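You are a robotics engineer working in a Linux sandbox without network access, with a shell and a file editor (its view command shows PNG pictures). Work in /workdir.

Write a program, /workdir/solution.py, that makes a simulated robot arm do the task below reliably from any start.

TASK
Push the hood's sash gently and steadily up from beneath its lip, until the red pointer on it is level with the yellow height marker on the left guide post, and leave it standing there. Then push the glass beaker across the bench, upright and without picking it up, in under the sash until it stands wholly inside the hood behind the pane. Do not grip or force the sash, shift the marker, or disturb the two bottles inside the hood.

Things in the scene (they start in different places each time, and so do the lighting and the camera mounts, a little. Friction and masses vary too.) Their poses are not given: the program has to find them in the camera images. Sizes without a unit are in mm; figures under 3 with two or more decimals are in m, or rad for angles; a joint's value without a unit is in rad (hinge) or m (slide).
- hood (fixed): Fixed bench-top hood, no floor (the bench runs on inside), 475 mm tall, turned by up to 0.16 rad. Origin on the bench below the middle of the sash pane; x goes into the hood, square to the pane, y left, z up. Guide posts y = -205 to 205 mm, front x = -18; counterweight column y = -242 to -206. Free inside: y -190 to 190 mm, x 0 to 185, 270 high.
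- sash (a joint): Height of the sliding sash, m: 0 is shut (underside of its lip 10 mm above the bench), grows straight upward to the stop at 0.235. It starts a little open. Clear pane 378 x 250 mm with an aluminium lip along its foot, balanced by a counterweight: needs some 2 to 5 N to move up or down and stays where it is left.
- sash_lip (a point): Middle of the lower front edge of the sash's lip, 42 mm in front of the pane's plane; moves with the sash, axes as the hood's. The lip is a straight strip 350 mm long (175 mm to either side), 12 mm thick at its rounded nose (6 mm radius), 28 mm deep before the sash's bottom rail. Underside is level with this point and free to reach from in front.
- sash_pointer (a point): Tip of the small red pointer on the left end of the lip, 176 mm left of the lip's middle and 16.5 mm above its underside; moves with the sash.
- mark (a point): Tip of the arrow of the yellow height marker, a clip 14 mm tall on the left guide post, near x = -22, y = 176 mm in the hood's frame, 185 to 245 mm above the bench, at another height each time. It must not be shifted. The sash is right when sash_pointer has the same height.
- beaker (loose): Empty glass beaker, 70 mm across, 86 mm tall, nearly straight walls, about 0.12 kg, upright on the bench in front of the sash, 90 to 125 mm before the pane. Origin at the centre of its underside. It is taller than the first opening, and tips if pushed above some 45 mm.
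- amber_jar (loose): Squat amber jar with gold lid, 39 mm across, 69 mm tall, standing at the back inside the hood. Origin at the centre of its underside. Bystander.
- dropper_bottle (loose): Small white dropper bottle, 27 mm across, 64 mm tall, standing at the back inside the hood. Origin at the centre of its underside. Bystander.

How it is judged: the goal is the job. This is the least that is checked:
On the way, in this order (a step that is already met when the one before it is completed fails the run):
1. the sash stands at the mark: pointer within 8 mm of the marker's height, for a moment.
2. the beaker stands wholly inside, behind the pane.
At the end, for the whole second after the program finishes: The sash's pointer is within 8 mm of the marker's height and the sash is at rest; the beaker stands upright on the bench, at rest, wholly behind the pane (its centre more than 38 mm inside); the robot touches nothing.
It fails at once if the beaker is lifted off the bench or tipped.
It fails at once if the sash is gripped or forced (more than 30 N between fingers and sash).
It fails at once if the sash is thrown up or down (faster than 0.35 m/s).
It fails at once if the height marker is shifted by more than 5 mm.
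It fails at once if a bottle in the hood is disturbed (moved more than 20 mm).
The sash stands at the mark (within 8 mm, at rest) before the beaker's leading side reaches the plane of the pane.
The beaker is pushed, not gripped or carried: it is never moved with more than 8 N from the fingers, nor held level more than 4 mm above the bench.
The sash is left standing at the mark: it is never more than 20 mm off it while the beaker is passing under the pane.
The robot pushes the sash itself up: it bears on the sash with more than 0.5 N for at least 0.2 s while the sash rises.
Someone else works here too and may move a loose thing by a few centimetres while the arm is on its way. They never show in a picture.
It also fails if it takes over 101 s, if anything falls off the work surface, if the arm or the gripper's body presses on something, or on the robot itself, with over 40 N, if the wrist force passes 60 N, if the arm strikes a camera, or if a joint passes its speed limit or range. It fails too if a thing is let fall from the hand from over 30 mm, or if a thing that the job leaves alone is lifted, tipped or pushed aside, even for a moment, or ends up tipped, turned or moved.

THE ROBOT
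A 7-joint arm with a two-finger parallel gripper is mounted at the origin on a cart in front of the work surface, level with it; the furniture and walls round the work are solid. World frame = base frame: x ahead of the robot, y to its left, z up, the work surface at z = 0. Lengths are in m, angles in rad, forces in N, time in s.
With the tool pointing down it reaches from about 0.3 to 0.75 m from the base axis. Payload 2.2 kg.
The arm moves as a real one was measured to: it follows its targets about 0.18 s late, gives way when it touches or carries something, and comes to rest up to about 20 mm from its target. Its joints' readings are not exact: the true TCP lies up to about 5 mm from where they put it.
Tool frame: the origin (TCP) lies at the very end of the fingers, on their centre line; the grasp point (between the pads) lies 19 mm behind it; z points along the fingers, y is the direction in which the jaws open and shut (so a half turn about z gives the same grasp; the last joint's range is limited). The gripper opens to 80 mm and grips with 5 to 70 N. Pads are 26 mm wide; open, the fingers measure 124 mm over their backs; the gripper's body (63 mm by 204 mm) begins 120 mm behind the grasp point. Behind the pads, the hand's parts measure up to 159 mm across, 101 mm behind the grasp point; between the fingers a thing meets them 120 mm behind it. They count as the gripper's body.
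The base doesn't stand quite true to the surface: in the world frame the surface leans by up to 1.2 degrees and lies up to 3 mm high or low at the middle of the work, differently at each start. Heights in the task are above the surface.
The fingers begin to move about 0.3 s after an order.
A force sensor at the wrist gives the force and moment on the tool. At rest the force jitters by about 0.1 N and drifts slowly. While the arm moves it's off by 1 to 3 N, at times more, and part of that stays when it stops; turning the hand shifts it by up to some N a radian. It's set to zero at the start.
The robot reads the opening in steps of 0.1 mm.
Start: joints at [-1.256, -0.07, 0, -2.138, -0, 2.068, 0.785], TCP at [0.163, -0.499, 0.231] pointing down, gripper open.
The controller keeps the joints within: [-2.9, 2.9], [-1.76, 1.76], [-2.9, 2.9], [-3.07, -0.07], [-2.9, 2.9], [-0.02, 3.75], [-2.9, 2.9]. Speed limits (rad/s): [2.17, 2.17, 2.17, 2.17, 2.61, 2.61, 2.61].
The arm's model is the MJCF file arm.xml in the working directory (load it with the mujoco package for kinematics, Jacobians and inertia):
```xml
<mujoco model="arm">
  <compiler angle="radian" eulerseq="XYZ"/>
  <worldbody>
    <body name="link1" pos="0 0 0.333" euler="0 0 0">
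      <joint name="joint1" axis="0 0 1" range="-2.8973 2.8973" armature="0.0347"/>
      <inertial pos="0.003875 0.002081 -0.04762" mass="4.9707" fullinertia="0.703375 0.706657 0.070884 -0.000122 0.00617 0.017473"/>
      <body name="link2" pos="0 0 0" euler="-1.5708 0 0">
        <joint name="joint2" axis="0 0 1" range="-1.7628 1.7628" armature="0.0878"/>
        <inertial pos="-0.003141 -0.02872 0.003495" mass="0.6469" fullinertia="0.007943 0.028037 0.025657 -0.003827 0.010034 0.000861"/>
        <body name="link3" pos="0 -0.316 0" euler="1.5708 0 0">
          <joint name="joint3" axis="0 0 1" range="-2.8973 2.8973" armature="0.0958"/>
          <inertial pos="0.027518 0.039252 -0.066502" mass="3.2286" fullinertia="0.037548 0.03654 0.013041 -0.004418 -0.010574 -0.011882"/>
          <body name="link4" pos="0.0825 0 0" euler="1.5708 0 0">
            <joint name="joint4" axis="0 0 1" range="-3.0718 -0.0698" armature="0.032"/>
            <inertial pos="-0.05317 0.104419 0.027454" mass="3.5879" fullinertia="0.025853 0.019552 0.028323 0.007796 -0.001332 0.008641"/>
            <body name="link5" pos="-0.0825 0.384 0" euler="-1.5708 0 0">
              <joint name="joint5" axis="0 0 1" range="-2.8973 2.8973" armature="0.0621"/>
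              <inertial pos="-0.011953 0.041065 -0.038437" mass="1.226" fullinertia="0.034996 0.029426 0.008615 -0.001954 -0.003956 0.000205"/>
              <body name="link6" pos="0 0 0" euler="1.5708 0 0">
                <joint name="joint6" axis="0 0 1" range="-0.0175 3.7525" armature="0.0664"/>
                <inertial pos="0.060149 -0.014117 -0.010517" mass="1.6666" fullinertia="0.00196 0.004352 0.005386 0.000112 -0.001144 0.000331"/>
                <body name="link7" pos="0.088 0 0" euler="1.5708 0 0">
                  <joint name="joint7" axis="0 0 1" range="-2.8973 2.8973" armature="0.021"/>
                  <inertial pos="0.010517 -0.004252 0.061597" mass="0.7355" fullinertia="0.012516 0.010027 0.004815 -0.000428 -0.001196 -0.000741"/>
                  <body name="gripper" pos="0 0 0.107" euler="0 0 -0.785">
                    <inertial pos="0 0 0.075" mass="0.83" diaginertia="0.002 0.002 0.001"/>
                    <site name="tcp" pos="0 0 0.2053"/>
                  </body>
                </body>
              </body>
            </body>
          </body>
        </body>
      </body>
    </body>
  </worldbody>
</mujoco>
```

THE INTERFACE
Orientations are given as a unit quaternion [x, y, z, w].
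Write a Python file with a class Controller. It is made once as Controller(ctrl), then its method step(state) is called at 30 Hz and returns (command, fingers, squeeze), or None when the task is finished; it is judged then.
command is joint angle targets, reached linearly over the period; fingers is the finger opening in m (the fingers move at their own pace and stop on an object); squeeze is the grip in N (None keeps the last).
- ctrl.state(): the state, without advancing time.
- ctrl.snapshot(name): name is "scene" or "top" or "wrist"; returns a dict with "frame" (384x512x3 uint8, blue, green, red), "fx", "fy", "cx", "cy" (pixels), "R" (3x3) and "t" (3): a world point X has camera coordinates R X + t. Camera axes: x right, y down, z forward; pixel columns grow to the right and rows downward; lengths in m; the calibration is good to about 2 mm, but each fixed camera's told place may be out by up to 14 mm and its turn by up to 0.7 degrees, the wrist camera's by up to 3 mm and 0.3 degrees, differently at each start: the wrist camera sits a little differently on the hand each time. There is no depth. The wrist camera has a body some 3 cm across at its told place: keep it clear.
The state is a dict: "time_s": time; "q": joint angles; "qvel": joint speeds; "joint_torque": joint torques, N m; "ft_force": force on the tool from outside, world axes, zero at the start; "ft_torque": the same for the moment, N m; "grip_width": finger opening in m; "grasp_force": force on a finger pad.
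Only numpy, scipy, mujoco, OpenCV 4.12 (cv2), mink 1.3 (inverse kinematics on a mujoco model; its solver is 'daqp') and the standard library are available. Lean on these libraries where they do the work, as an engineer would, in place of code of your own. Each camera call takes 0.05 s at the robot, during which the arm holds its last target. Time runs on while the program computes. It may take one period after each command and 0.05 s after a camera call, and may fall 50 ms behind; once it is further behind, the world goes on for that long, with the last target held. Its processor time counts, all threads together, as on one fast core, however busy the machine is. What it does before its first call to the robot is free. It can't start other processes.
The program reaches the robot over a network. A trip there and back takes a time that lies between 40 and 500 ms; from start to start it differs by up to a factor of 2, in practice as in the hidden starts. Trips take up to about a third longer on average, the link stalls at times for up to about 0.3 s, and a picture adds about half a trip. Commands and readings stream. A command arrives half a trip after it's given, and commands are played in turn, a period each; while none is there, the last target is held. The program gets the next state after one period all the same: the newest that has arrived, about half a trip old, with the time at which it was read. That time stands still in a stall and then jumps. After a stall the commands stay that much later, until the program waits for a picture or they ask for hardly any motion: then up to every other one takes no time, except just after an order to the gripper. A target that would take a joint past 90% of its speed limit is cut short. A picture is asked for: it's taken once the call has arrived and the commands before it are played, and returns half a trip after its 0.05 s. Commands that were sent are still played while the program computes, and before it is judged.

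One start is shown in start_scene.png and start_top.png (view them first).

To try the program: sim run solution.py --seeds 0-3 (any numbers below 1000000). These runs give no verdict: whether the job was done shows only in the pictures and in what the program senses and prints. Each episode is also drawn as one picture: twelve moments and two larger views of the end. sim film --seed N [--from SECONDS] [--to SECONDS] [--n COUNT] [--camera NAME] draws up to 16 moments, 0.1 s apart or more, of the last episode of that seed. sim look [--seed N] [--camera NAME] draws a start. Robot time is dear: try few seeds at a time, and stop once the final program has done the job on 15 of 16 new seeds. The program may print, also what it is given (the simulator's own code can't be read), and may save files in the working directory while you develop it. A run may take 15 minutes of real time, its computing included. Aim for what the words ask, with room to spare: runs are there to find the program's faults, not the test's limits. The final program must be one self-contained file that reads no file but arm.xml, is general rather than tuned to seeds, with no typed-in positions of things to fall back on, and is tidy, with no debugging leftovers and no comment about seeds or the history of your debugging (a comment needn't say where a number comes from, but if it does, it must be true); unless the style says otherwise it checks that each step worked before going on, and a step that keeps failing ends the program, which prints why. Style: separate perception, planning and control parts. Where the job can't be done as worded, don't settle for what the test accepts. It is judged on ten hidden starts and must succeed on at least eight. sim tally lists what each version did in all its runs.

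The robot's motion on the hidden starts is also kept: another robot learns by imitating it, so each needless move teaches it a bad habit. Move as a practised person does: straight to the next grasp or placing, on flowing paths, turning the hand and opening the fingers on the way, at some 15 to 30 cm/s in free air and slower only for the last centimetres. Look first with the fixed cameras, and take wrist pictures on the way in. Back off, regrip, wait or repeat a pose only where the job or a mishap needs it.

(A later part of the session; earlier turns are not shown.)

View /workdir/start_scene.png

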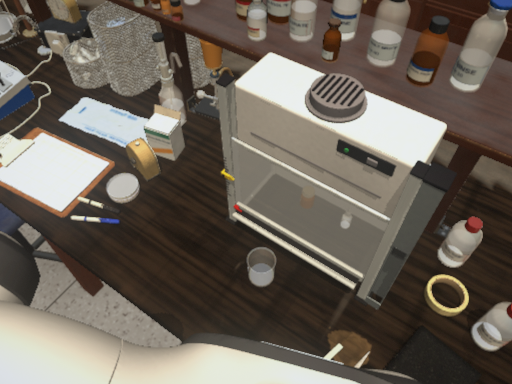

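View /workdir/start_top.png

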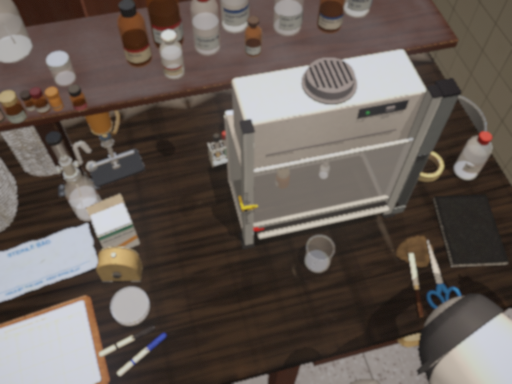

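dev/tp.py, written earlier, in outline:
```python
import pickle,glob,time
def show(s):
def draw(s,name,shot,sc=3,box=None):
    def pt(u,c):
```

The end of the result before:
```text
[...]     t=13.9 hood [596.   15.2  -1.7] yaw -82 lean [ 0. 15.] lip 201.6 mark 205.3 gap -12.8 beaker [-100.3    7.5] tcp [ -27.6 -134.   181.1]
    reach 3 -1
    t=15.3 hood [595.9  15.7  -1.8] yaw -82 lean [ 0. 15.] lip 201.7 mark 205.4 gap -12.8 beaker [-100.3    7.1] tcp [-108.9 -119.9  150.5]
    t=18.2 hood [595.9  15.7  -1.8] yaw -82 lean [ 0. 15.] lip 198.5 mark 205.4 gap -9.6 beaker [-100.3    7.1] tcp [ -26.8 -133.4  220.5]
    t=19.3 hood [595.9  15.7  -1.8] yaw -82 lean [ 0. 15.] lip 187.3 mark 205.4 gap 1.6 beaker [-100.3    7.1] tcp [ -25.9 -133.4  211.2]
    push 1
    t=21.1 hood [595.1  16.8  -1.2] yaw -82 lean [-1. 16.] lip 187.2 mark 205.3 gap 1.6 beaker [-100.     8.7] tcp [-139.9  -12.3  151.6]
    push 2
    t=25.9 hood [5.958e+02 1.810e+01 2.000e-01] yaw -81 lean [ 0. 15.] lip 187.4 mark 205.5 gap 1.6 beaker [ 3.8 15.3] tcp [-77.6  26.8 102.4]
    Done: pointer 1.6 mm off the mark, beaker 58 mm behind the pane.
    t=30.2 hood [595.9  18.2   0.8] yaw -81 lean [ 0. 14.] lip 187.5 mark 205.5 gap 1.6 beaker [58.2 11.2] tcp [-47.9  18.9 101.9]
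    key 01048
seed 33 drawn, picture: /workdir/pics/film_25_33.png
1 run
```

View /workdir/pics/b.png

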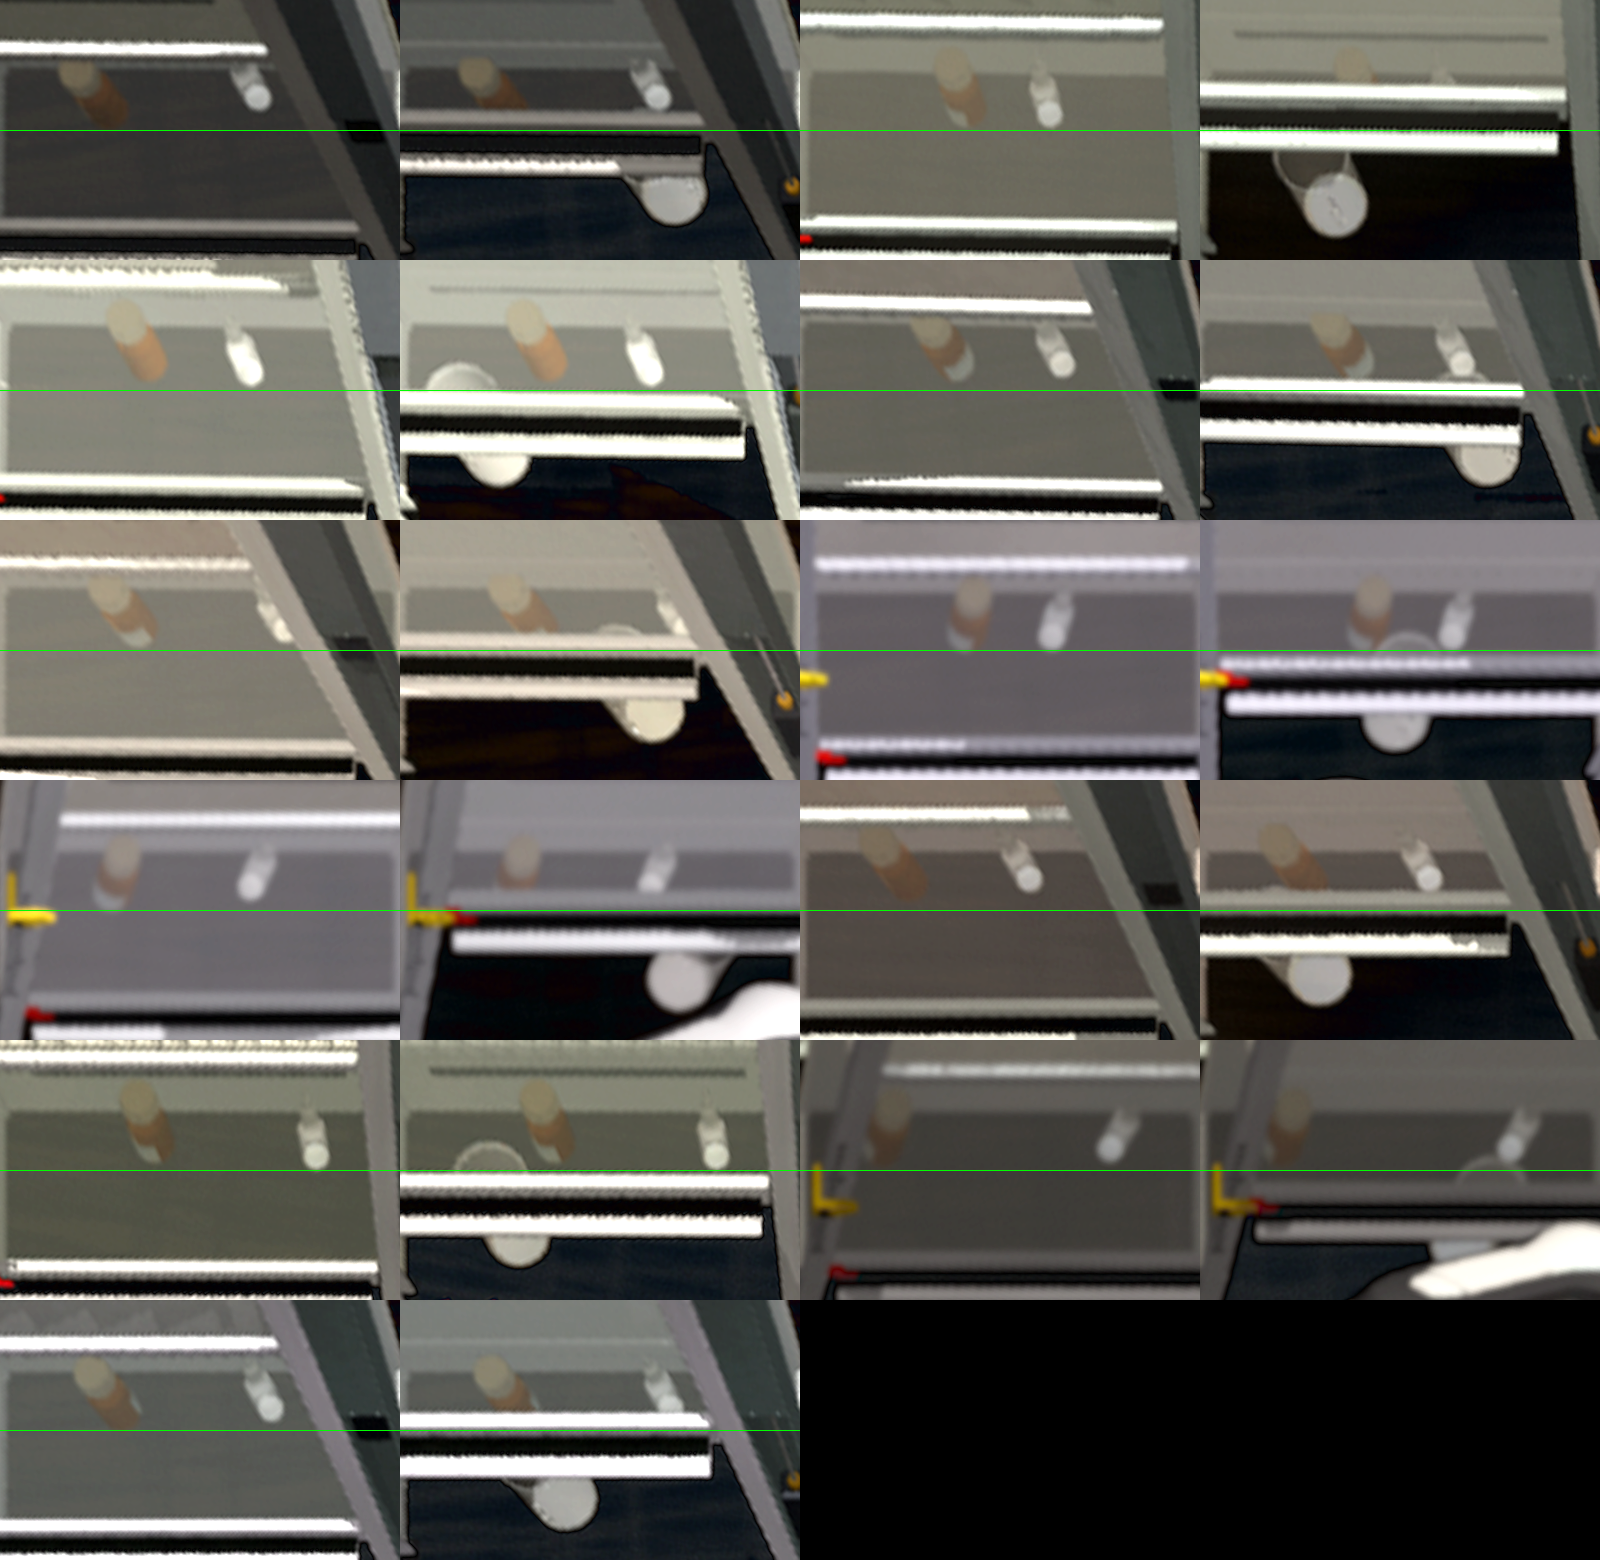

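```bash
cd /workdir; cat > dev/stress.py <<'E'
import sys;sys.path.insert(0,'dev')
from tp import *
rng=np.random.default_rng(1)
def aug(p,g,cast,sig):
    q=dict(p);f=p['frame']*g*cast+rng.normal(size=p['frame'].shape)*2;q['frame']=np.clip(f,0,255).astype(np.uint8)
    dR=turn(rng.normal(size=3)*sig*.003);q['R']=dR@p['R'];q['t']=dR@p['t']+rng.normal(size=3)*sig*.003;return q
bad=0;E=[]
for f in sorted(glob.glob('data/probe*')):
    d=pickle.load(open(f,'rb'));s0=Scene([Picture(n,d[n]) for n in('scene','top')])
    for k in range(6):
        g=rng.uniform(.6,1.35);c=1+rng.normal(size=3)*.05
        try:
            s=Scene([Picture(n,aug(d[n],g,c,1)) for n in('scene','top')]);e=np.r_[s.gap-s0.gap,s.lip-s0.lip,s.beaker-s0.beaker,s.yaw-s0.yaw]*1e3;E.append(e)
            if np.abs(e[:4]).max()>6:print(f,g,e)
        except StepFailed as x:print(f,round(g,2),c,x)
print('survey max',np.abs(E).max(0));E=[]
for f in sorted(glob.glob('data/old/run_*')+glob.glob('data/run_*')):
    log,pics,est=pickle.load(open(f,'rb'));ref=None
    kb=[i for i,p in enumerate(pics) if p['name']=='wrist' and log[p['k']][1] is not None and log[p['k']-1][1][1]>.03][:1]
    for k in range(7):
        g=rng.uniform(.65,1.25) if k else 1;c=1+rng.normal(size=3)*.04*(k>0)
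        s=Scene([Picture(p['name'],aug(p,g,c,k>0)) for p in pics[:2]])
        a=rng.uniform(0,7);s.state[BEAKER]+=.045*(k>0)*np.array([np.cos(a),np.sin(a)])
        ok=s.see_hood(Picture('wrist',aug(pics[2],g,c,0)));v=np.r_[s.to_robot(np.array([-.042,0,s.lip])),s.beaker]
        if kb:a=rng.uniform(0,7);ok&=s.see_beaker(Picture('wrist',aug(pics[kb[0]],g,c,0)),s.beaker+.045*(k>0)*np.array([np.cos(a),np.sin(a)]))
        v=np.r_[v,s.to_robot(np.r_[s.beaker,0])]*1e3
        if ref is None:ref=v
        E.append(v-ref)
        if not ok or np.abs(v-ref).max()>4:print(f,ok,round(g,2),v-ref)
print('wrist max',np.abs(E).max(0))
E
python dev/stress.py; cat solution.py
```

```text
data/probe1_24228.pkl 1.07 [0.9 1.  1. ] the fixed cameras do not show the pointer
survey max [1.2 0.9 0.4 0.7 6.6]
"""Raise a fume hood's sash to its height marker, then push a beaker in under it.

Perception fits a model of the lip, pointer, marker and beaker to the pictures.
Planning turns that estimate into smooth hand paths. Control plays the paths on
the compliant arm. Controller runs the job and checks each step.

Lengths are in m, angles in rad. The hood frame has its origin on the bench below
the middle of the pane, x into the hood, y to the left and z up.
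"""
from collections import deque
from itertools import product

import cv2
import mink
import mujoco
import numpy as np
from scipy.interpolate import BSpline
from scipy.ndimage import uniform_filter1d
from scipy.optimize import approx_fprime, brentq
from scipy.spatial.transform import Rotation

PERIOD = 1 / 30
LEFT, UP = np.eye(3)[1:]

LIP_FRONT = -0.042
LIP_RADIUS = 0.006
LIP_HALF_LENGTH = 0.175
POINTER_ABOVE_LIP = 0.0165
BEAKER_HEIGHT = 0.086


class StepFailed(Exception):
    """A step of the job cannot be done; the message says why."""


def unit(v):
    return v / np.linalg.norm(v, axis=-1, keepdims=True)


def turn(rotvec):
    return Rotation.from_rotvec(rotvec).as_matrix()


# =============================================================================
# Perception
# =============================================================================

# Layout of the estimated state. LIP is the height of the lip's underside, MARK
# that of the marker's tip, BEAKER its place in the hood frame, and OFFSET how far
# the joint readings put the TCP from where it is.
HOOD, LEAN, YAW = slice(0, 3), slice(3, 5), 5
LIP, MARK, BEAKER, OFFSET = 6, 7, slice(8, 10), slice(10, 13)
CAMERA = {"scene": slice(13, 19), "top": slice(19, 25), "wrist": slice(25, 31)}
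STATE_SIZE = 31

# The pieces of the pointer and the marker that are measured; neither hides the other.
POINTER_XY = (-0.0221, 0.164)
CLIP_XY = (-0.0216, 0.194)
POINTER_MIDDLE = 0.007  # the middle of the whole pointer lies this far left of that piece
MARK_RANGE = (0.185, 0.245)
RED = (((0, 120, 50), (6, 255, 255)), ((174, 120, 50), (180, 255, 255)))  # HSV ranges
FINGER_COLOUR = ((12, 130, 60), (20, 255, 255))
BLOOM = {"scene": 0.2, "top": 0.5, "wrist": 0.2}  # pixels by which bright parts spill over
# Seen from above, the pointer's stepped shape makes it look this much higher than it is.
POINTER_BIAS = {"scene": 0.0015, "top": -0.002, "wrist": 0.0}
TCP_IN_WRIST_CAMERA = np.array([-0.018, 0.028, 0.200])


class Picture:
    """A snapshot, with the images that the measurements are taken from."""

    def __init__(self, name, shot):
        self.name = name
        self.R, self.t = np.asarray(shot["R"]), np.asarray(shot["t"])
        self.focal = np.array([shot["fx"], shot["fy"]])
        self.centre = np.array([shot["cx"], shot["cy"]])
        self.hsv = cv2.cvtColor(shot["frame"], cv2.COLOR_BGR2HSV)
        blue, green, red = cv2.split(shot["frame"].astype(np.float32))
        self.redness = red - 2 * green + blue  # negative on yellow, zero on grey
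        self.grey = cv2.GaussianBlur((blue + green + red) / 3, (0, 0), 0.6)
        if name == "wrist":
            fingers = cv2.inRange(self.hsv, *FINGER_COLOUR)
            fingers = cv2.morphologyEx(fingers, cv2.MORPH_OPEN, np.ones((3, 3)))
            self.grey[cv2.dilate(fingers, np.ones((5, 5))) > 0] = np.nan

    def ray(self, pixel):
        """Origin and direction of a pixel's line of sight, by the told camera pose."""
        direction = np.append((pixel - self.centre) / self.focal, 1)
        return -self.R.T @ self.t, unit(self.R.T @ direction)

    def blobs(self, *hsv_ranges):
        """Centres of the pointer-sized patches of a colour."""
        mask = sum(cv2.inRange(self.hsv, low, high) for low, high in hsv_ranges)
        _, _, stats, centres = cv2.connectedComponentsWithStats(mask)
        area = stats[:, cv2.CC_STAT_AREA]
        return centres[(area >= 4) & (area <= 200)]


def sample(image, pixels):
    """Image values at an array of pixel positions; NaN outside the image."""
    pixels = pixels.astype(np.float32)
    return cv2.remap(image, pixels[..., 0], pixels[..., 1], cv2.INTER_LINEAR,
                     borderValue=np.nan)


def span(reach, step):
    return np.arange(-reach, reach + step / 2, step)


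def level_grid(reach_x, reach_y, step):
    return np.stack(np.meshgrid(span(reach_x, step), span(reach_y, step), [0]), axis=-1).reshape(-1, 3)


def hood_axes(state):
    return turn([*state[LEAN], 0]) @ turn([0, 0, state[YAW]])


def project(state, picture, points):
    """Pixels of hood-frame points, with the camera's pose errors taken out."""
    world = points @ hood_axes(state).T + state[HOOD]
    pivot = np.zeros(3)
    if picture.name == "wrist":
        world, pivot = world + state[OFFSET], TCP_IN_WRIST_CAMERA
    error = state[CAMERA[picture.name]]
    seen = (world @ picture.R.T + picture.t - pivot) @ turn(error[:3]).T + pivot + error[3:]
    return seen[..., :2] / np.maximum(seen[..., 2:], 0.01) * picture.focal + picture.centre


def place(state, part):
    """Where the origin of a part lies in the hood frame."""
    return np.array({"posts": (0, 0, 0), "lip": (0, 0, state[LIP]), "strip": (0, 0, state[LIP]),
                     "pointer": (*POINTER_XY, state[LIP] + POINTER_ABOVE_LIP),
                     "clip": (*CLIP_XY, state[MARK]), "beaker": (*state[BEAKER], 0)}[part])


def pointer_gap(state):
    """How far the pointer is below the marker."""
    return state[MARK] - state[LIP] - POINTER_ABOVE_LIP


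def rings(*radius_and_height):
    angle = np.linspace(0, 2 * np.pi, 32, endpoint=False)
    return np.array([(r * np.cos(a), r * np.sin(a), z)
                     for r, z in radius_and_height for a in angle])


POST_FOOT = 0.04  # the posts are modelled up to this height

# The parts that are found by their outlines, as convex bodies given by their vertices:
# the lip's bright nose, the black strip behind it, the foot of each post, the beaker.
SHAPES = {
    "lip": [np.array([(LIP_FRONT + LIP_RADIUS * (1 + np.cos(a)), y, LIP_RADIUS * (1 + np.sin(a)))
                      for a in np.linspace(0.6, 2 * np.pi, 15)
                      for y in (-LIP_HALF_LENGTH, LIP_HALF_LENGTH)])],
    "strip": [np.array(list(product((-0.0303, -0.012), (-0.174, 0.174), [0.010])))],
    "posts": [np.array([(x, side * y, z) for z in (0.003, POST_FOOT) for x, y in
                        ((-0.018, 0.1834), (-0.0126, 0.1834), (0.018, 0.205), (-0.018, 0.205))])
              for side in (-1, 1)],
    "beaker": [rings((0.026, 0.0), (0.032, 0.007), (0.0325, 0.078)),
               rings((0.035, BEAKER_HEIGHT - 0.002), (0.034, BEAKER_HEIGHT))],
}
HOOD_PARTS = ["lip", "strip", "posts", "pointer"]


def outline(state, picture, part, count=60):
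    """Points on a part's silhouette (in its own frame) and its image normals, bright to dark."""
    hulls = []
    for body in SHAPES[part]:
        pixels = project(state, picture, body + place(state, part)).astype(np.float32)
        order = cv2.convexHull(pixels, returnPoints=False)[:, 0]
        hulls.append((body[order], pixels[order]))
    points, normals = [], []
    for corners, pixels in hulls:
        sides = np.roll(pixels, -1, axis=0) - pixels
        room = np.linalg.norm(sides, axis=1) ** 0.7  # short sides get more than their share
        ends = np.cumsum(room)
        along = (np.arange(count) + 0.5) / count * ends[-1]
        side = np.searchsorted(ends, along)
        share = (1 - (ends[side] - along) / room[side])[:, None]
        free = [all(other is pixels or cv2.pointPolygonTest(other, p.tolist(), True) < -0.5
                    for _, other in hulls) for p in pixels[side] + share * sides[side]]
        step = np.roll(corners, -1, axis=0) - corners
        points.append((corners[side] + share * step[side])[free])
        normals.append(unit(sides[side][:, ::-1] * (1, -1))[free])
    points, normals = np.vstack(points), np.vstack(normals)
    real = points[:, 2] < (POST_FOOT - 1e-4 if part == "posts" else np.inf)
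    return points[real], normals[real] * (-1 if part == "strip" else 1)


def contrast(picture, pixels, normals, reach):
    """How much brighter the image is just inside the pixels than just outside: -1 to 1."""
    inside = sample(picture.grey, pixels - reach * normals)
    outside = sample(picture.grey, pixels + reach * normals)
    return np.nan_to_num((inside - outside) / (inside + outside + 10))


def search_outline(state, picture, parts, shifts):
    """The shift at which the parts' silhouettes fit the picture best, and the fit: up to 1."""
    reach = 2.5 if picture.name == "wrist" else 1.5
    scores = np.zeros(len(shifts))
    for part in parts:
        points, normals = outline(state, picture, part, count=32)
        pixels = project(state, picture, points + place(state, part) + shifts[:, None])
        scores += np.clip(contrast(picture, pixels, normals, reach) / 0.5, -1, 1).mean(axis=1)
    return shifts[scores.argmax()], scores.max() / len(parts)


class Measurement:
    """Points of a part, seen at given pixels; each counts along one image direction."""

    def __init__(self, picture, part, points, pixels, normals, sigma):
        self.picture, self.part, self.points = picture, part, points
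        self.pixels, self.normals, self.sigma = pixels, normals, sigma

    def misfit(self, state):
        expected = project(state, self.picture, self.points + place(state, self.part))
        return np.sum((expected - self.pixels) * self.normals, axis=1)


def measure_outline(state, picture, part, reach):
    """Find the edges, bright part against dark bench, near a part's expected silhouette."""
    points, normals = outline(state, picture, part)
    pixels = project(state, picture, points + place(state, part))
    steps = span(reach, 0.25)
    probes = pixels[:, None] + steps[:, None] * normals[:, None]
    across = normals[:, None]
    drop = np.nan_to_num(sample(picture.grey, probes - 0.8 * across)
                         - sample(picture.grey, probes + 0.8 * across))
    best = drop.argmax(axis=1)
    edges = pixels + steps[best, None] * normals
    good = ((best > 0) & (best < len(steps) - 1)
            & (contrast(picture, edges[None], normals, 2.0)[0] > 0.25))
    if good.sum() < 10:
        return None
    # Neighbouring edge points share their errors, so each counts for little.
    sigma = 0.2 * np.sqrt(good.sum())
    edges -= BLOOM[picture.name] * normals
    return Measurement(picture, part, points[good], edges[good], normals[good], sigma)


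def find_colour(state, picture, part, reach, along=UP, across=LEFT):
    """How far along an axis the red pointer or yellow clip is from its expected place, or None."""
    half = 36  # samples, 0.5 mm apart, to either side of the part's middle
    steps = span(reach + half * 0.0005, 0.0005)
    shifts = span(0.005, 0.001)[:, None, None] * across + steps[:, None] * along
    patch = sample(picture.redness, project(state, picture, place(state, part) + shifts))
    profile = patch.mean(axis=0) * (1 if part == "pointer" else -1)
    colour = np.nan_to_num(profile)
    colour -= np.quantile(colour, 0.25)
    strength = uniform_filter1d(colour, 9)
    peak = half + strength[half:-half].argmax()
    window = slice(peak - half, peak + half + 1)
    if strength[peak] < 25 or np.isnan(profile[peak - half // 2:peak + half // 2]).any():
        return None
    # Capping the weights keeps a brightly lit face from drawing the middle towards it.
    return np.average(steps[window], weights=np.clip(colour[window] / strength[peak] - 0.25, 0, 0.4))


def measure_colour(state, picture, part, reach):
    """Measure the height of the pointer or the clip."""
    rise = find_colour(state, picture, part, reach)
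    if rise is None:
        return None
    if part == "pointer":
        rise -= POINTER_BIAS[picture.name]
    pixel, beside = project(state, picture, place(state, part) + [(0, 0, rise), (0, 0.01, rise)])
    normal = unit(beside - pixel)[::-1] * (1, -1)
    sigma = 0.5 if picture.name == "wrist" else 0.25
    return Measurement(picture, part, np.zeros((1, 3)), pixel, normal[None], sigma)


def triangulate(rays):
    """The point nearest to some rays, and its greatest distance from them."""
    across = [np.eye(3) - np.outer(d, d) for _, d in rays]
    point = np.linalg.solve(sum(across), sum(a @ o for a, (o, _) in zip(across, rays)))
    return point, max(np.linalg.norm(a @ (point - o)) for a, (o, _) in zip(across, rays))


def find_hood(pictures):
    """A first state from the two fixed cameras: a red patch with the lip running off it."""
    reds = [[p.ray(blob) for blob in p.blobs(*RED)] for p in pictures]
    best_score, best = 0.2, None
    for rays in product(*reds):
        pointer, miss = triangulate(rays)
        if miss > 0.025 or not 0.0 < pointer[2] < 0.15:
            continue
        state = np.zeros(STATE_SIZE)
        state[LIP], state[MARK] = pointer[2] - POINTER_ABOVE_LIP, np.mean(MARK_RANGE)
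        for picture, (origin, direction) in zip(pictures, rays):
            miss = np.cross(direction, np.cross(direction, pointer - origin))
            state[CAMERA[picture.name]][3:] = picture.R @ miss
        for state[YAW] in np.arange(-0.22, 0.22, 0.02):
            state[HOOD] = pointer - hood_axes(state) @ (place(state, "pointer") + POINTER_MIDDLE * LEFT)
            score = min(search_outline(state, p, ["lip"], level_grid(0.004, 0, 0.002))[1]
                        for p in pictures)
            if score > best_score:
                best_score, best = score, state.copy()
    if best is None:
        raise StepFailed("the fixed cameras do not show the sash's lip and pointer")
    return best


class Scene:
    """The estimate of hood, sash, marker and beaker: an iterated Kalman filter.

    Each picture is first searched on its own for the parts that are uncertain. Then
    all measurements are fitted together, along with the errors of the camera poses.
    """

    def __init__(self, pictures):
        first = find_hood(pictures)
        self.state = np.zeros(STATE_SIZE)
        self.state[:MARK + 1] = first[:MARK + 1]
        self.state[BEAKER] = first[BEAKER] = (-0.12, 0)
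        sigma = np.full(STATE_SIZE, 0.1)
        sigma[HOOD], sigma[LEAN], sigma[OFFSET] = (0.1, 0.1, 0.0025), 0.01, 0.002
        sigma[CAMERA["scene"]] = sigma[CAMERA["top"]] = 0.007
        sigma[CAMERA["wrist"]] = np.repeat([0.008, 0.0017], 3)
        self.covariance = np.diag(sigma ** 2)
        views = []
        for picture in pictures:
            guess, parts = first.copy(), list(HOOD_PARTS)
            parts += self._search_marker(guess, picture)
            parts += self._search_beaker(guess, picture, 0.18)
            views.append((picture, guess, parts))
        missing = {"lip", "pointer", "clip", "beaker"} - self._fit(views)
< truncated lines 329-523 >
..., 0.065), 0.0
    return max(y - BESIDE_BEAKER, -0.145), np.radians(10)


def plan_hood_look(scene):
    """To where the wrist camera sees the beaker and the whole lip, near the lifting place."""
    y = np.clip(lifting_place(scene)[0], -0.11, 0.0)
    heading = np.arctan2(-0.018 - y, 0.22)
    return [waypoint(scene, (-0.125, y, 0.15), FREE_SPEED, heading, np.radians(48))]


def plan_approach(scene, start):
    """Sweep round the base, turning the hand on the way, to the look at the hood."""
    look, = plan_hood_look(scene)
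    middle = (np.append(start, FREE_SPEED) + look) / 2
    middle[:2] = unit(middle[:2]) * 1.05 * max(np.hypot(*start[:2]), np.hypot(*look[:2]))
    return [middle, look]


def plan_reach_lip(scene, pose, direction):
    """Slide the fingertips in under the lip (direction +1), or in over it (-1)."""
    y, heading = lifting_place(scene)
    x, z = LIP_CONTACT[direction]
    z = max(scene.lip + z - direction * LIP_CLEARANCE, LOWEST_TCP)
    above = max(z, min(pose[2], BEAKER_HEIGHT + 0.05))
    route = [((-0.100, y, above), FREE_SPEED), ((-0.085, y, z), NEAR_SPEED),
             ((x - 0.015, y, z), 0.6 * NEAR_SPEED), ((x, y, z), CREEP_SPEED)]
    return [waypoint(scene, point, speed, heading) for point, speed in route]


def plan_slide(scene, pose, travel):
    """Move along the sash's guides, taking up the load gently."""
    shift = scene.to_robot(np.array([0, 0, travel])) - scene.to_robot(np.zeros(3))
    speed = LIFT_SPEED if abs(travel) > 0.03 else CREEP_SPEED
    return [np.r_[pose[:3] + share * shift, pose[3:], v]
            for share, v in ((0.05, CREEP_SPEED), (0.2, speed), (1, speed))]


def plan_leave_lip(scene, pose, direction):
    """Draw the fingertips off a lip that they were moving up (+1) or down (-1)."""
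    _, y, z = scene.to_hood(pose[:3])
    heading = pose[3] - scene.yaw
    return [waypoint(scene, (-0.045, y, z - direction * 0.02), NEAR_SPEED, heading),
            waypoint(scene, (-0.090, y, z - direction * 0.03), FREE_SPEED, heading)]


def plan_beaker_look(scene):
    """Above and behind the beaker, where the wrist camera sees it below the fingertips."""
    x, y = scene.beaker
    return [waypoint(scene, (x - 0.05, y, BEAKER_HEIGHT + 0.045), FREE_SPEED, pitch=np.radians(45))]


def plan_push(scene, pose):
    """Come down behind the beaker and push it low, square to the pane, to its goal."""
    x, y = scene.beaker
    behind, touch = x - 0.068, x - PUSH_STANDOFF
    end = BEAKER_GOAL - PUSH_STANDOFF
    route = [((behind, y, min(pose[2], BEAKER_HEIGHT + 0.025)), 0.7 * FREE_SPEED),
             ((behind, y, PUSH_HEIGHT + 0.03), NEAR_SPEED),
             ((behind + 0.006, y, PUSH_HEIGHT), 0.6 * NEAR_SPEED),
             ((touch, y, PUSH_HEIGHT), CREEP_SPEED)]
    inward = np.clip(y, -BEAKER_SIDE_LIMIT, BEAKER_SIDE_LIMIT) - y
    route += [((touch + share * (end - touch), y + share * inward, PUSH_HEIGHT), PUSH_SPEED)
              for share in (0.12, 0.4, 0.7, 1)]
    return [waypoint(scene, point, speed) for point, speed in route]


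def plan_withdraw(scene, pose):
    """Back out from under the sash, to where the wrist camera sees the beaker's foot."""
    x, y, z = scene.to_hood(pose[:3])
    return [waypoint(scene, (x - 0.04, y, z + 0.008), NEAR_SPEED),
            waypoint(scene, (min(x - 0.06, -0.075), y, 0.12), FREE_SPEED, pitch=np.radians(44))]


# =============================================================================
# Control
# =============================================================================

# With the elbow out to the left, the hand can point ahead this close to the base.
WORK_POSTURE = np.array([-1.4, -0.85, 1.6, -2.6, 2.2, 2.5, 2.1])
POSTURE_COST = 0.003 * np.array([1, 2, 1, 1, 1, 1, 1])
JOINT_SPEED = 0.7 * np.array([2.17, 2.17, 2.17, 2.17, 2.61, 2.61, 2.61])

# The arm acts as springs on the joints and on the flange, with dry friction in the joints.
JOINT_STIFFNESS = np.array([40.0, 30, 50, 25, 35, 25, 10])
FLANGE_STIFFNESS = np.repeat([400.0, 15.0], 3)
JOINT_FRICTION = np.array([0.65, 1.0, 0.65, 0.75, 0.75, 0.55, 0.45])
TRIM_RATE = 1.4  # 1/s
TRIM_LIMIT = 0.02
TRIM_SPEED = 0.15  # errors at higher speeds pass by themselves


class Arm:
    """Turns hand poses into joint targets, making up for friction and sag."""

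    def __init__(self):
        self.model = mujoco.MjModel.from_xml_path("arm.xml")
        self.measured = mujoco.MjData(self.model)
        self.reference = mink.Configuration(self.model)
        self.hand = mink.FrameTask("tcp", "site", position_cost=1.0, orientation_cost=0.3)
        self.posture = mink.PostureTask(self.model, POSTURE_COST, gain=0.08)
        self.limits = [
            mink.ConfigurationLimit(self.model, min_distance_from_limits=0.07),
            mink.VelocityLimit(self.model, {f"joint{i + 1}": v for i, v in enumerate(JOINT_SPEED)})]
        self.trail = deque(maxlen=18)
        self.trim, self.slip = np.zeros(3), np.zeros(7)
        self.fingers = 0.0
        self.state = self.pose = None
        self.fresh = False

    def start(self):
        """Take the last reading, with the tool pointing down, as the start of the first path."""
        self.reference.update(self.state["q"])
        self.posture.set_target(self.state["q"])
        left = self.measured.site_xmat[0].reshape(3, 3)[:, 1]
        self.pose = np.array([*self.tcp, np.arctan2(-left[0], left[1]), np.pi / 2])
        self.trail.append(self.pose[:3])

    def read(self, state):
        self.fresh = self.state is None or state["time_s"] > self.state["time_s"]
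        self.state = state
        self.measured.qpos[:] = state["q"]
        mujoco.mj_kinematics(self.model, self.measured)

    @property
    def tcp(self):
        return self.measured.site_xpos[0].copy()

    @property
    def force(self):
        return np.asarray(self.state["ft_force"])

    def follow(self, waypoints, force_limit, bearing=False, swing_elbow=False):
        """Yield the commands for a path; returns False if a force stopped it early.

        With `bearing`, the fingers may be resting on the sash, and the trim is held so
        that it does not strain against it. With `swing_elbow`, the arm takes up its work
        posture on the way. The path slows down while a joint is near its speed limit.
        """
        poses = glide(self.pose, waypoints)
        ticks = np.arange(len(poses))
        posture, rest_force = self.posture.target_q.copy(), self.force
        clock, pace, strained = 0.0, 1.0, 0
        while clock < ticks[-1]:
            clock += pace
            if swing_elbow:
                share = (1 - np.cos(np.pi * clock / ticks[-1])) / 2
                self.posture.set_target(posture + share * (WORK_POSTURE - posture))
            before = self.reference.q
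            yield self._command(np.array([np.interp(clock, ticks, c) for c in poses.T]), bearing)
            hurried = np.any(np.abs(self.reference.q - before) > 0.85 * JOINT_SPEED * PERIOD)
            pace = np.clip(pace * 0.85 if hurried else pace + 0.03, 0.2, 1)
            strained = strained + 1 if np.linalg.norm(self.force - rest_force) > force_limit else 0
            if strained >= 2:
                return False
        return True

    def settle(self, bearing=False):
        """Yield the last pose until the arm, which lags its targets, has come to rest."""
        for k in range(30):
            if k >= 6 and self.fresh and np.abs(self.state["qvel"]).max() < 0.05:
                return
            yield self._command(self.pose, bearing)

    def _command(self, pose, bearing):
        self.trail.append(pose[:3])
        slow = np.linalg.norm(pose[:3] - self.pose[:3]) < TRIM_SPEED * PERIOD
        if self.fresh and slow and not bearing:
            self._update_trim()
        self.pose = pose
        self.hand.set_target(mink.SE3.from_rotation_and_translation(
            mink.SO3.from_matrix(tool_axes(*pose[3:])), pose[:3]))
        velocity = mink.solve_ik(self.reference, [self.hand, self.posture], PERIOD, "daqp",
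                                 damping=1e-6, limits=self.limits)
        self.reference.integrate_inplace(velocity, PERIOD)
        self.slip = np.clip(self.slip + velocity * PERIOD / 0.004, -1, 1)

        data, at_tcp, at_flange = self.reference.data, np.zeros((6, 7)), np.zeros((6, 7))
        mujoco.mj_jacSite(self.model, data, at_tcp[:3], at_tcp[3:], 0)
        mujoco.mj_jacBody(self.model, data, at_flange[:3], at_flange[3:], self.model.nbody - 1)
        stiffness = np.diag(JOINT_STIFFNESS) + at_flange.T * FLANGE_STIFFNESS @ at_flange
        target = (self.reference.q + np.linalg.solve(stiffness, JOINT_FRICTION * self.slip)
                  + np.linalg.pinv(at_tcp, rcond=0.02)[:, :3] @ self.trim)
        low, high = self.model.jnt_range.T
        return np.clip(target, low + 0.02, high - 0.02), self.fingers, 10.0

    def _update_trim(self):
        """Integrate the TCP's distance from its recent path, so that mere lag is no error."""
        trail = np.array(self.trail)
        legs, to_tcp = np.diff(trail, axis=0), self.tcp - trail[:-1]
        share = np.clip(np.sum(to_tcp * legs, axis=1) / (np.sum(legs ** 2, axis=1) + 1e-12), 0, 1)
        error = min(share[:, None] * legs - to_tcp, key=np.linalg.norm)
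        self.trim = np.clip(self.trim + TRIM_RATE * PERIOD * np.clip(error, -0.01, 0.01),
                            -TRIM_LIMIT, TRIM_LIMIT)


# =============================================================================
# The job
# =============================================================================

TRIES = 3
FREE_FORCE, TOUCH_FORCE, SASH_FORCE = 14.0, 6.0, 15.0  # N; a move stops beyond these
STOP_SHORT = 0.003  # the sash's load bends the arm, which leaves the main stroke shorter still
GAP_AIM, GAP_ACCEPTED = 0.0025, 0.005
LIP_LOST = 0.02  # fingertips this far from where they meet the lip have slipped off it
BEAKER_INSIDE = 0.046  # least distance of the beaker's centre behind the pane


class Controller:
    def __init__(self, ctrl):
        self.ctrl = ctrl
        self.arm = Arm()
        self.scene = None
        self.commands = self.job()

    def step(self, state):
        self.arm.read(state)
        try:
            return next(self.commands, None)
        except StepFailed as failure:
            print(f"Stopped: {failure}.")
            return None

    def job(self):
        self.arm.start()
        scene = self.scene = self.survey()
        yield from self.move(plan_approach(scene, self.arm.pose), "to the hood", swing_elbow=True)
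        away = yield from self.set_sash()
        yield from self.push_beaker(away)
        self.look_at_sash()
        if abs(scene.gap) > GAP_ACCEPTED + 0.002:
            raise StepFailed(f"the sash has ended up {1000 * abs(scene.gap):.0f} mm off the mark")
        print(f"Done: pointer {1000 * abs(scene.gap):.1f} mm off the mark, "
              f"beaker {1000 * scene.beaker[0]:.0f} mm behind the pane.")

    def set_sash(self):
        """Bring the pointer level with the mark; returns the path that leaves the lip."""
        scene, arm = self.scene, self.arm
        for _ in range(TRIES):
            self.look_at_hood()
            direction = 1 if scene.gap > 0 else -1
            if (yield from arm.follow(plan_reach_lip(scene, arm.pose, direction), TOUCH_FORCE)):
                yield from self.slide_sash(direction)
            away = plan_leave_lip(scene, arm.pose, direction)
            if abs(scene.gap) < GAP_ACCEPTED:
                return away
            yield from self.move(away + plan_hood_look(scene), "back from the lip", bearing=True)
            self.look_at_sash()
        raise StepFailed(f"the pointer stays {1000 * abs(scene.gap):.0f} mm off the mark")

    def slide_sash(self, direction):
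        """One steady stroke to just short of the mark, then the rest as the cameras show it."""
        scene, arm = self.scene, self.arm

        def height_over_contact(point):
            return scene.to_hood(point)[2] - scene.lip - LIP_CONTACT[direction][1]

        travel = scene.gap - height_over_contact(arm.pose[:3]) - direction * STOP_SHORT
        for _ in range(1 + TRIES):
            free = yield from arm.follow(plan_slide(scene, arm.pose, travel), SASH_FORCE, bearing=True)
            yield from arm.settle(bearing=True)
            self.look_at_sash()
            travel = scene.gap
            if direction * travel < GAP_AIM or not free or abs(height_over_contact(arm.tcp)) > LIP_LOST:
                return

    def push_beaker(self, away):
        """Push the beaker in behind the pane and draw the hand back out."""
        scene, arm = self.scene, self.arm
        arm.fingers = PUSH_OPENING
        yield from self.move(away + plan_beaker_look(scene), "to the beaker", bearing=True)
        self.look_at_beaker(scene.beaker)
        for _ in range(TRIES):
            yield from arm.follow(plan_push(scene, arm.pose), TOUCH_FORCE)
            yield from arm.settle()
            x, y, _ = scene.to_hood(arm.tcp)
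            yield from self.move(plan_withdraw(scene, arm.pose), "back from the beaker")
            self.look_at_beaker((x + PUSH_STANDOFF, y))
            if scene.beaker[0] > BEAKER_INSIDE:
                return
        raise StepFailed(f"the beaker's centre stays at {1000 * scene.beaker[0]:.0f} mm from the pane")

    def move(self, path, purpose, **options):
        """A move through free air, where any contact is a fault."""
        if not (yield from self.arm.follow(path, FREE_FORCE, **options)):
            raise StepFailed(f"the hand met something on its way {purpose}")

    def picture(self, camera):
        return Picture(camera, self.ctrl.snapshot(camera))

    def survey(self):
        for tries_left in reversed(range(TRIES)):
            try:
                return Scene([self.picture("scene"), self.picture("top")])
            except StepFailed:
                if not tries_left:
                    raise

    def look_at_hood(self):
        if not any(self.scene.see_hood(self.picture("wrist")) for _ in range(TRIES)):
            raise StepFailed("the wrist camera does not show the hood")

    def look_at_sash(self):
        """On the left the arm blocks the top camera, on the right the scene camera."""
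        _, y, z = self.scene.to_hood(self.arm.pose[:3])
        cameras = ["top", "scene"] if y < 0.03 else ["scene", "top"]
        if y >= 0.03 and z > self.scene.lip + self.scene.gap - 0.04:
            cameras.insert(0, "wrist")
        if not any(self.scene.see_sash(self.picture(camera)) for camera in cameras * 2):
            raise StepFailed("no camera shows the pointer and the marker")

    def look_at_beaker(self, near):
        if not any(self.scene.see_beaker(self.picture("wrist"), near) for _ in range(TRIES)):
            raise StepFailed("the wrist camera does not show the beaker standing upright")
Traceback (most recent call last):
  File "/workdir/dev/stress.py", line 22, in <module>
    s=Scene([Picture(p['name'],aug(p,g,c,k>0)) for p in pics[:2]])
  File "<string>", line 328, in __init__
tp.StepFailed: the fixed cameras do not show the pointer
```

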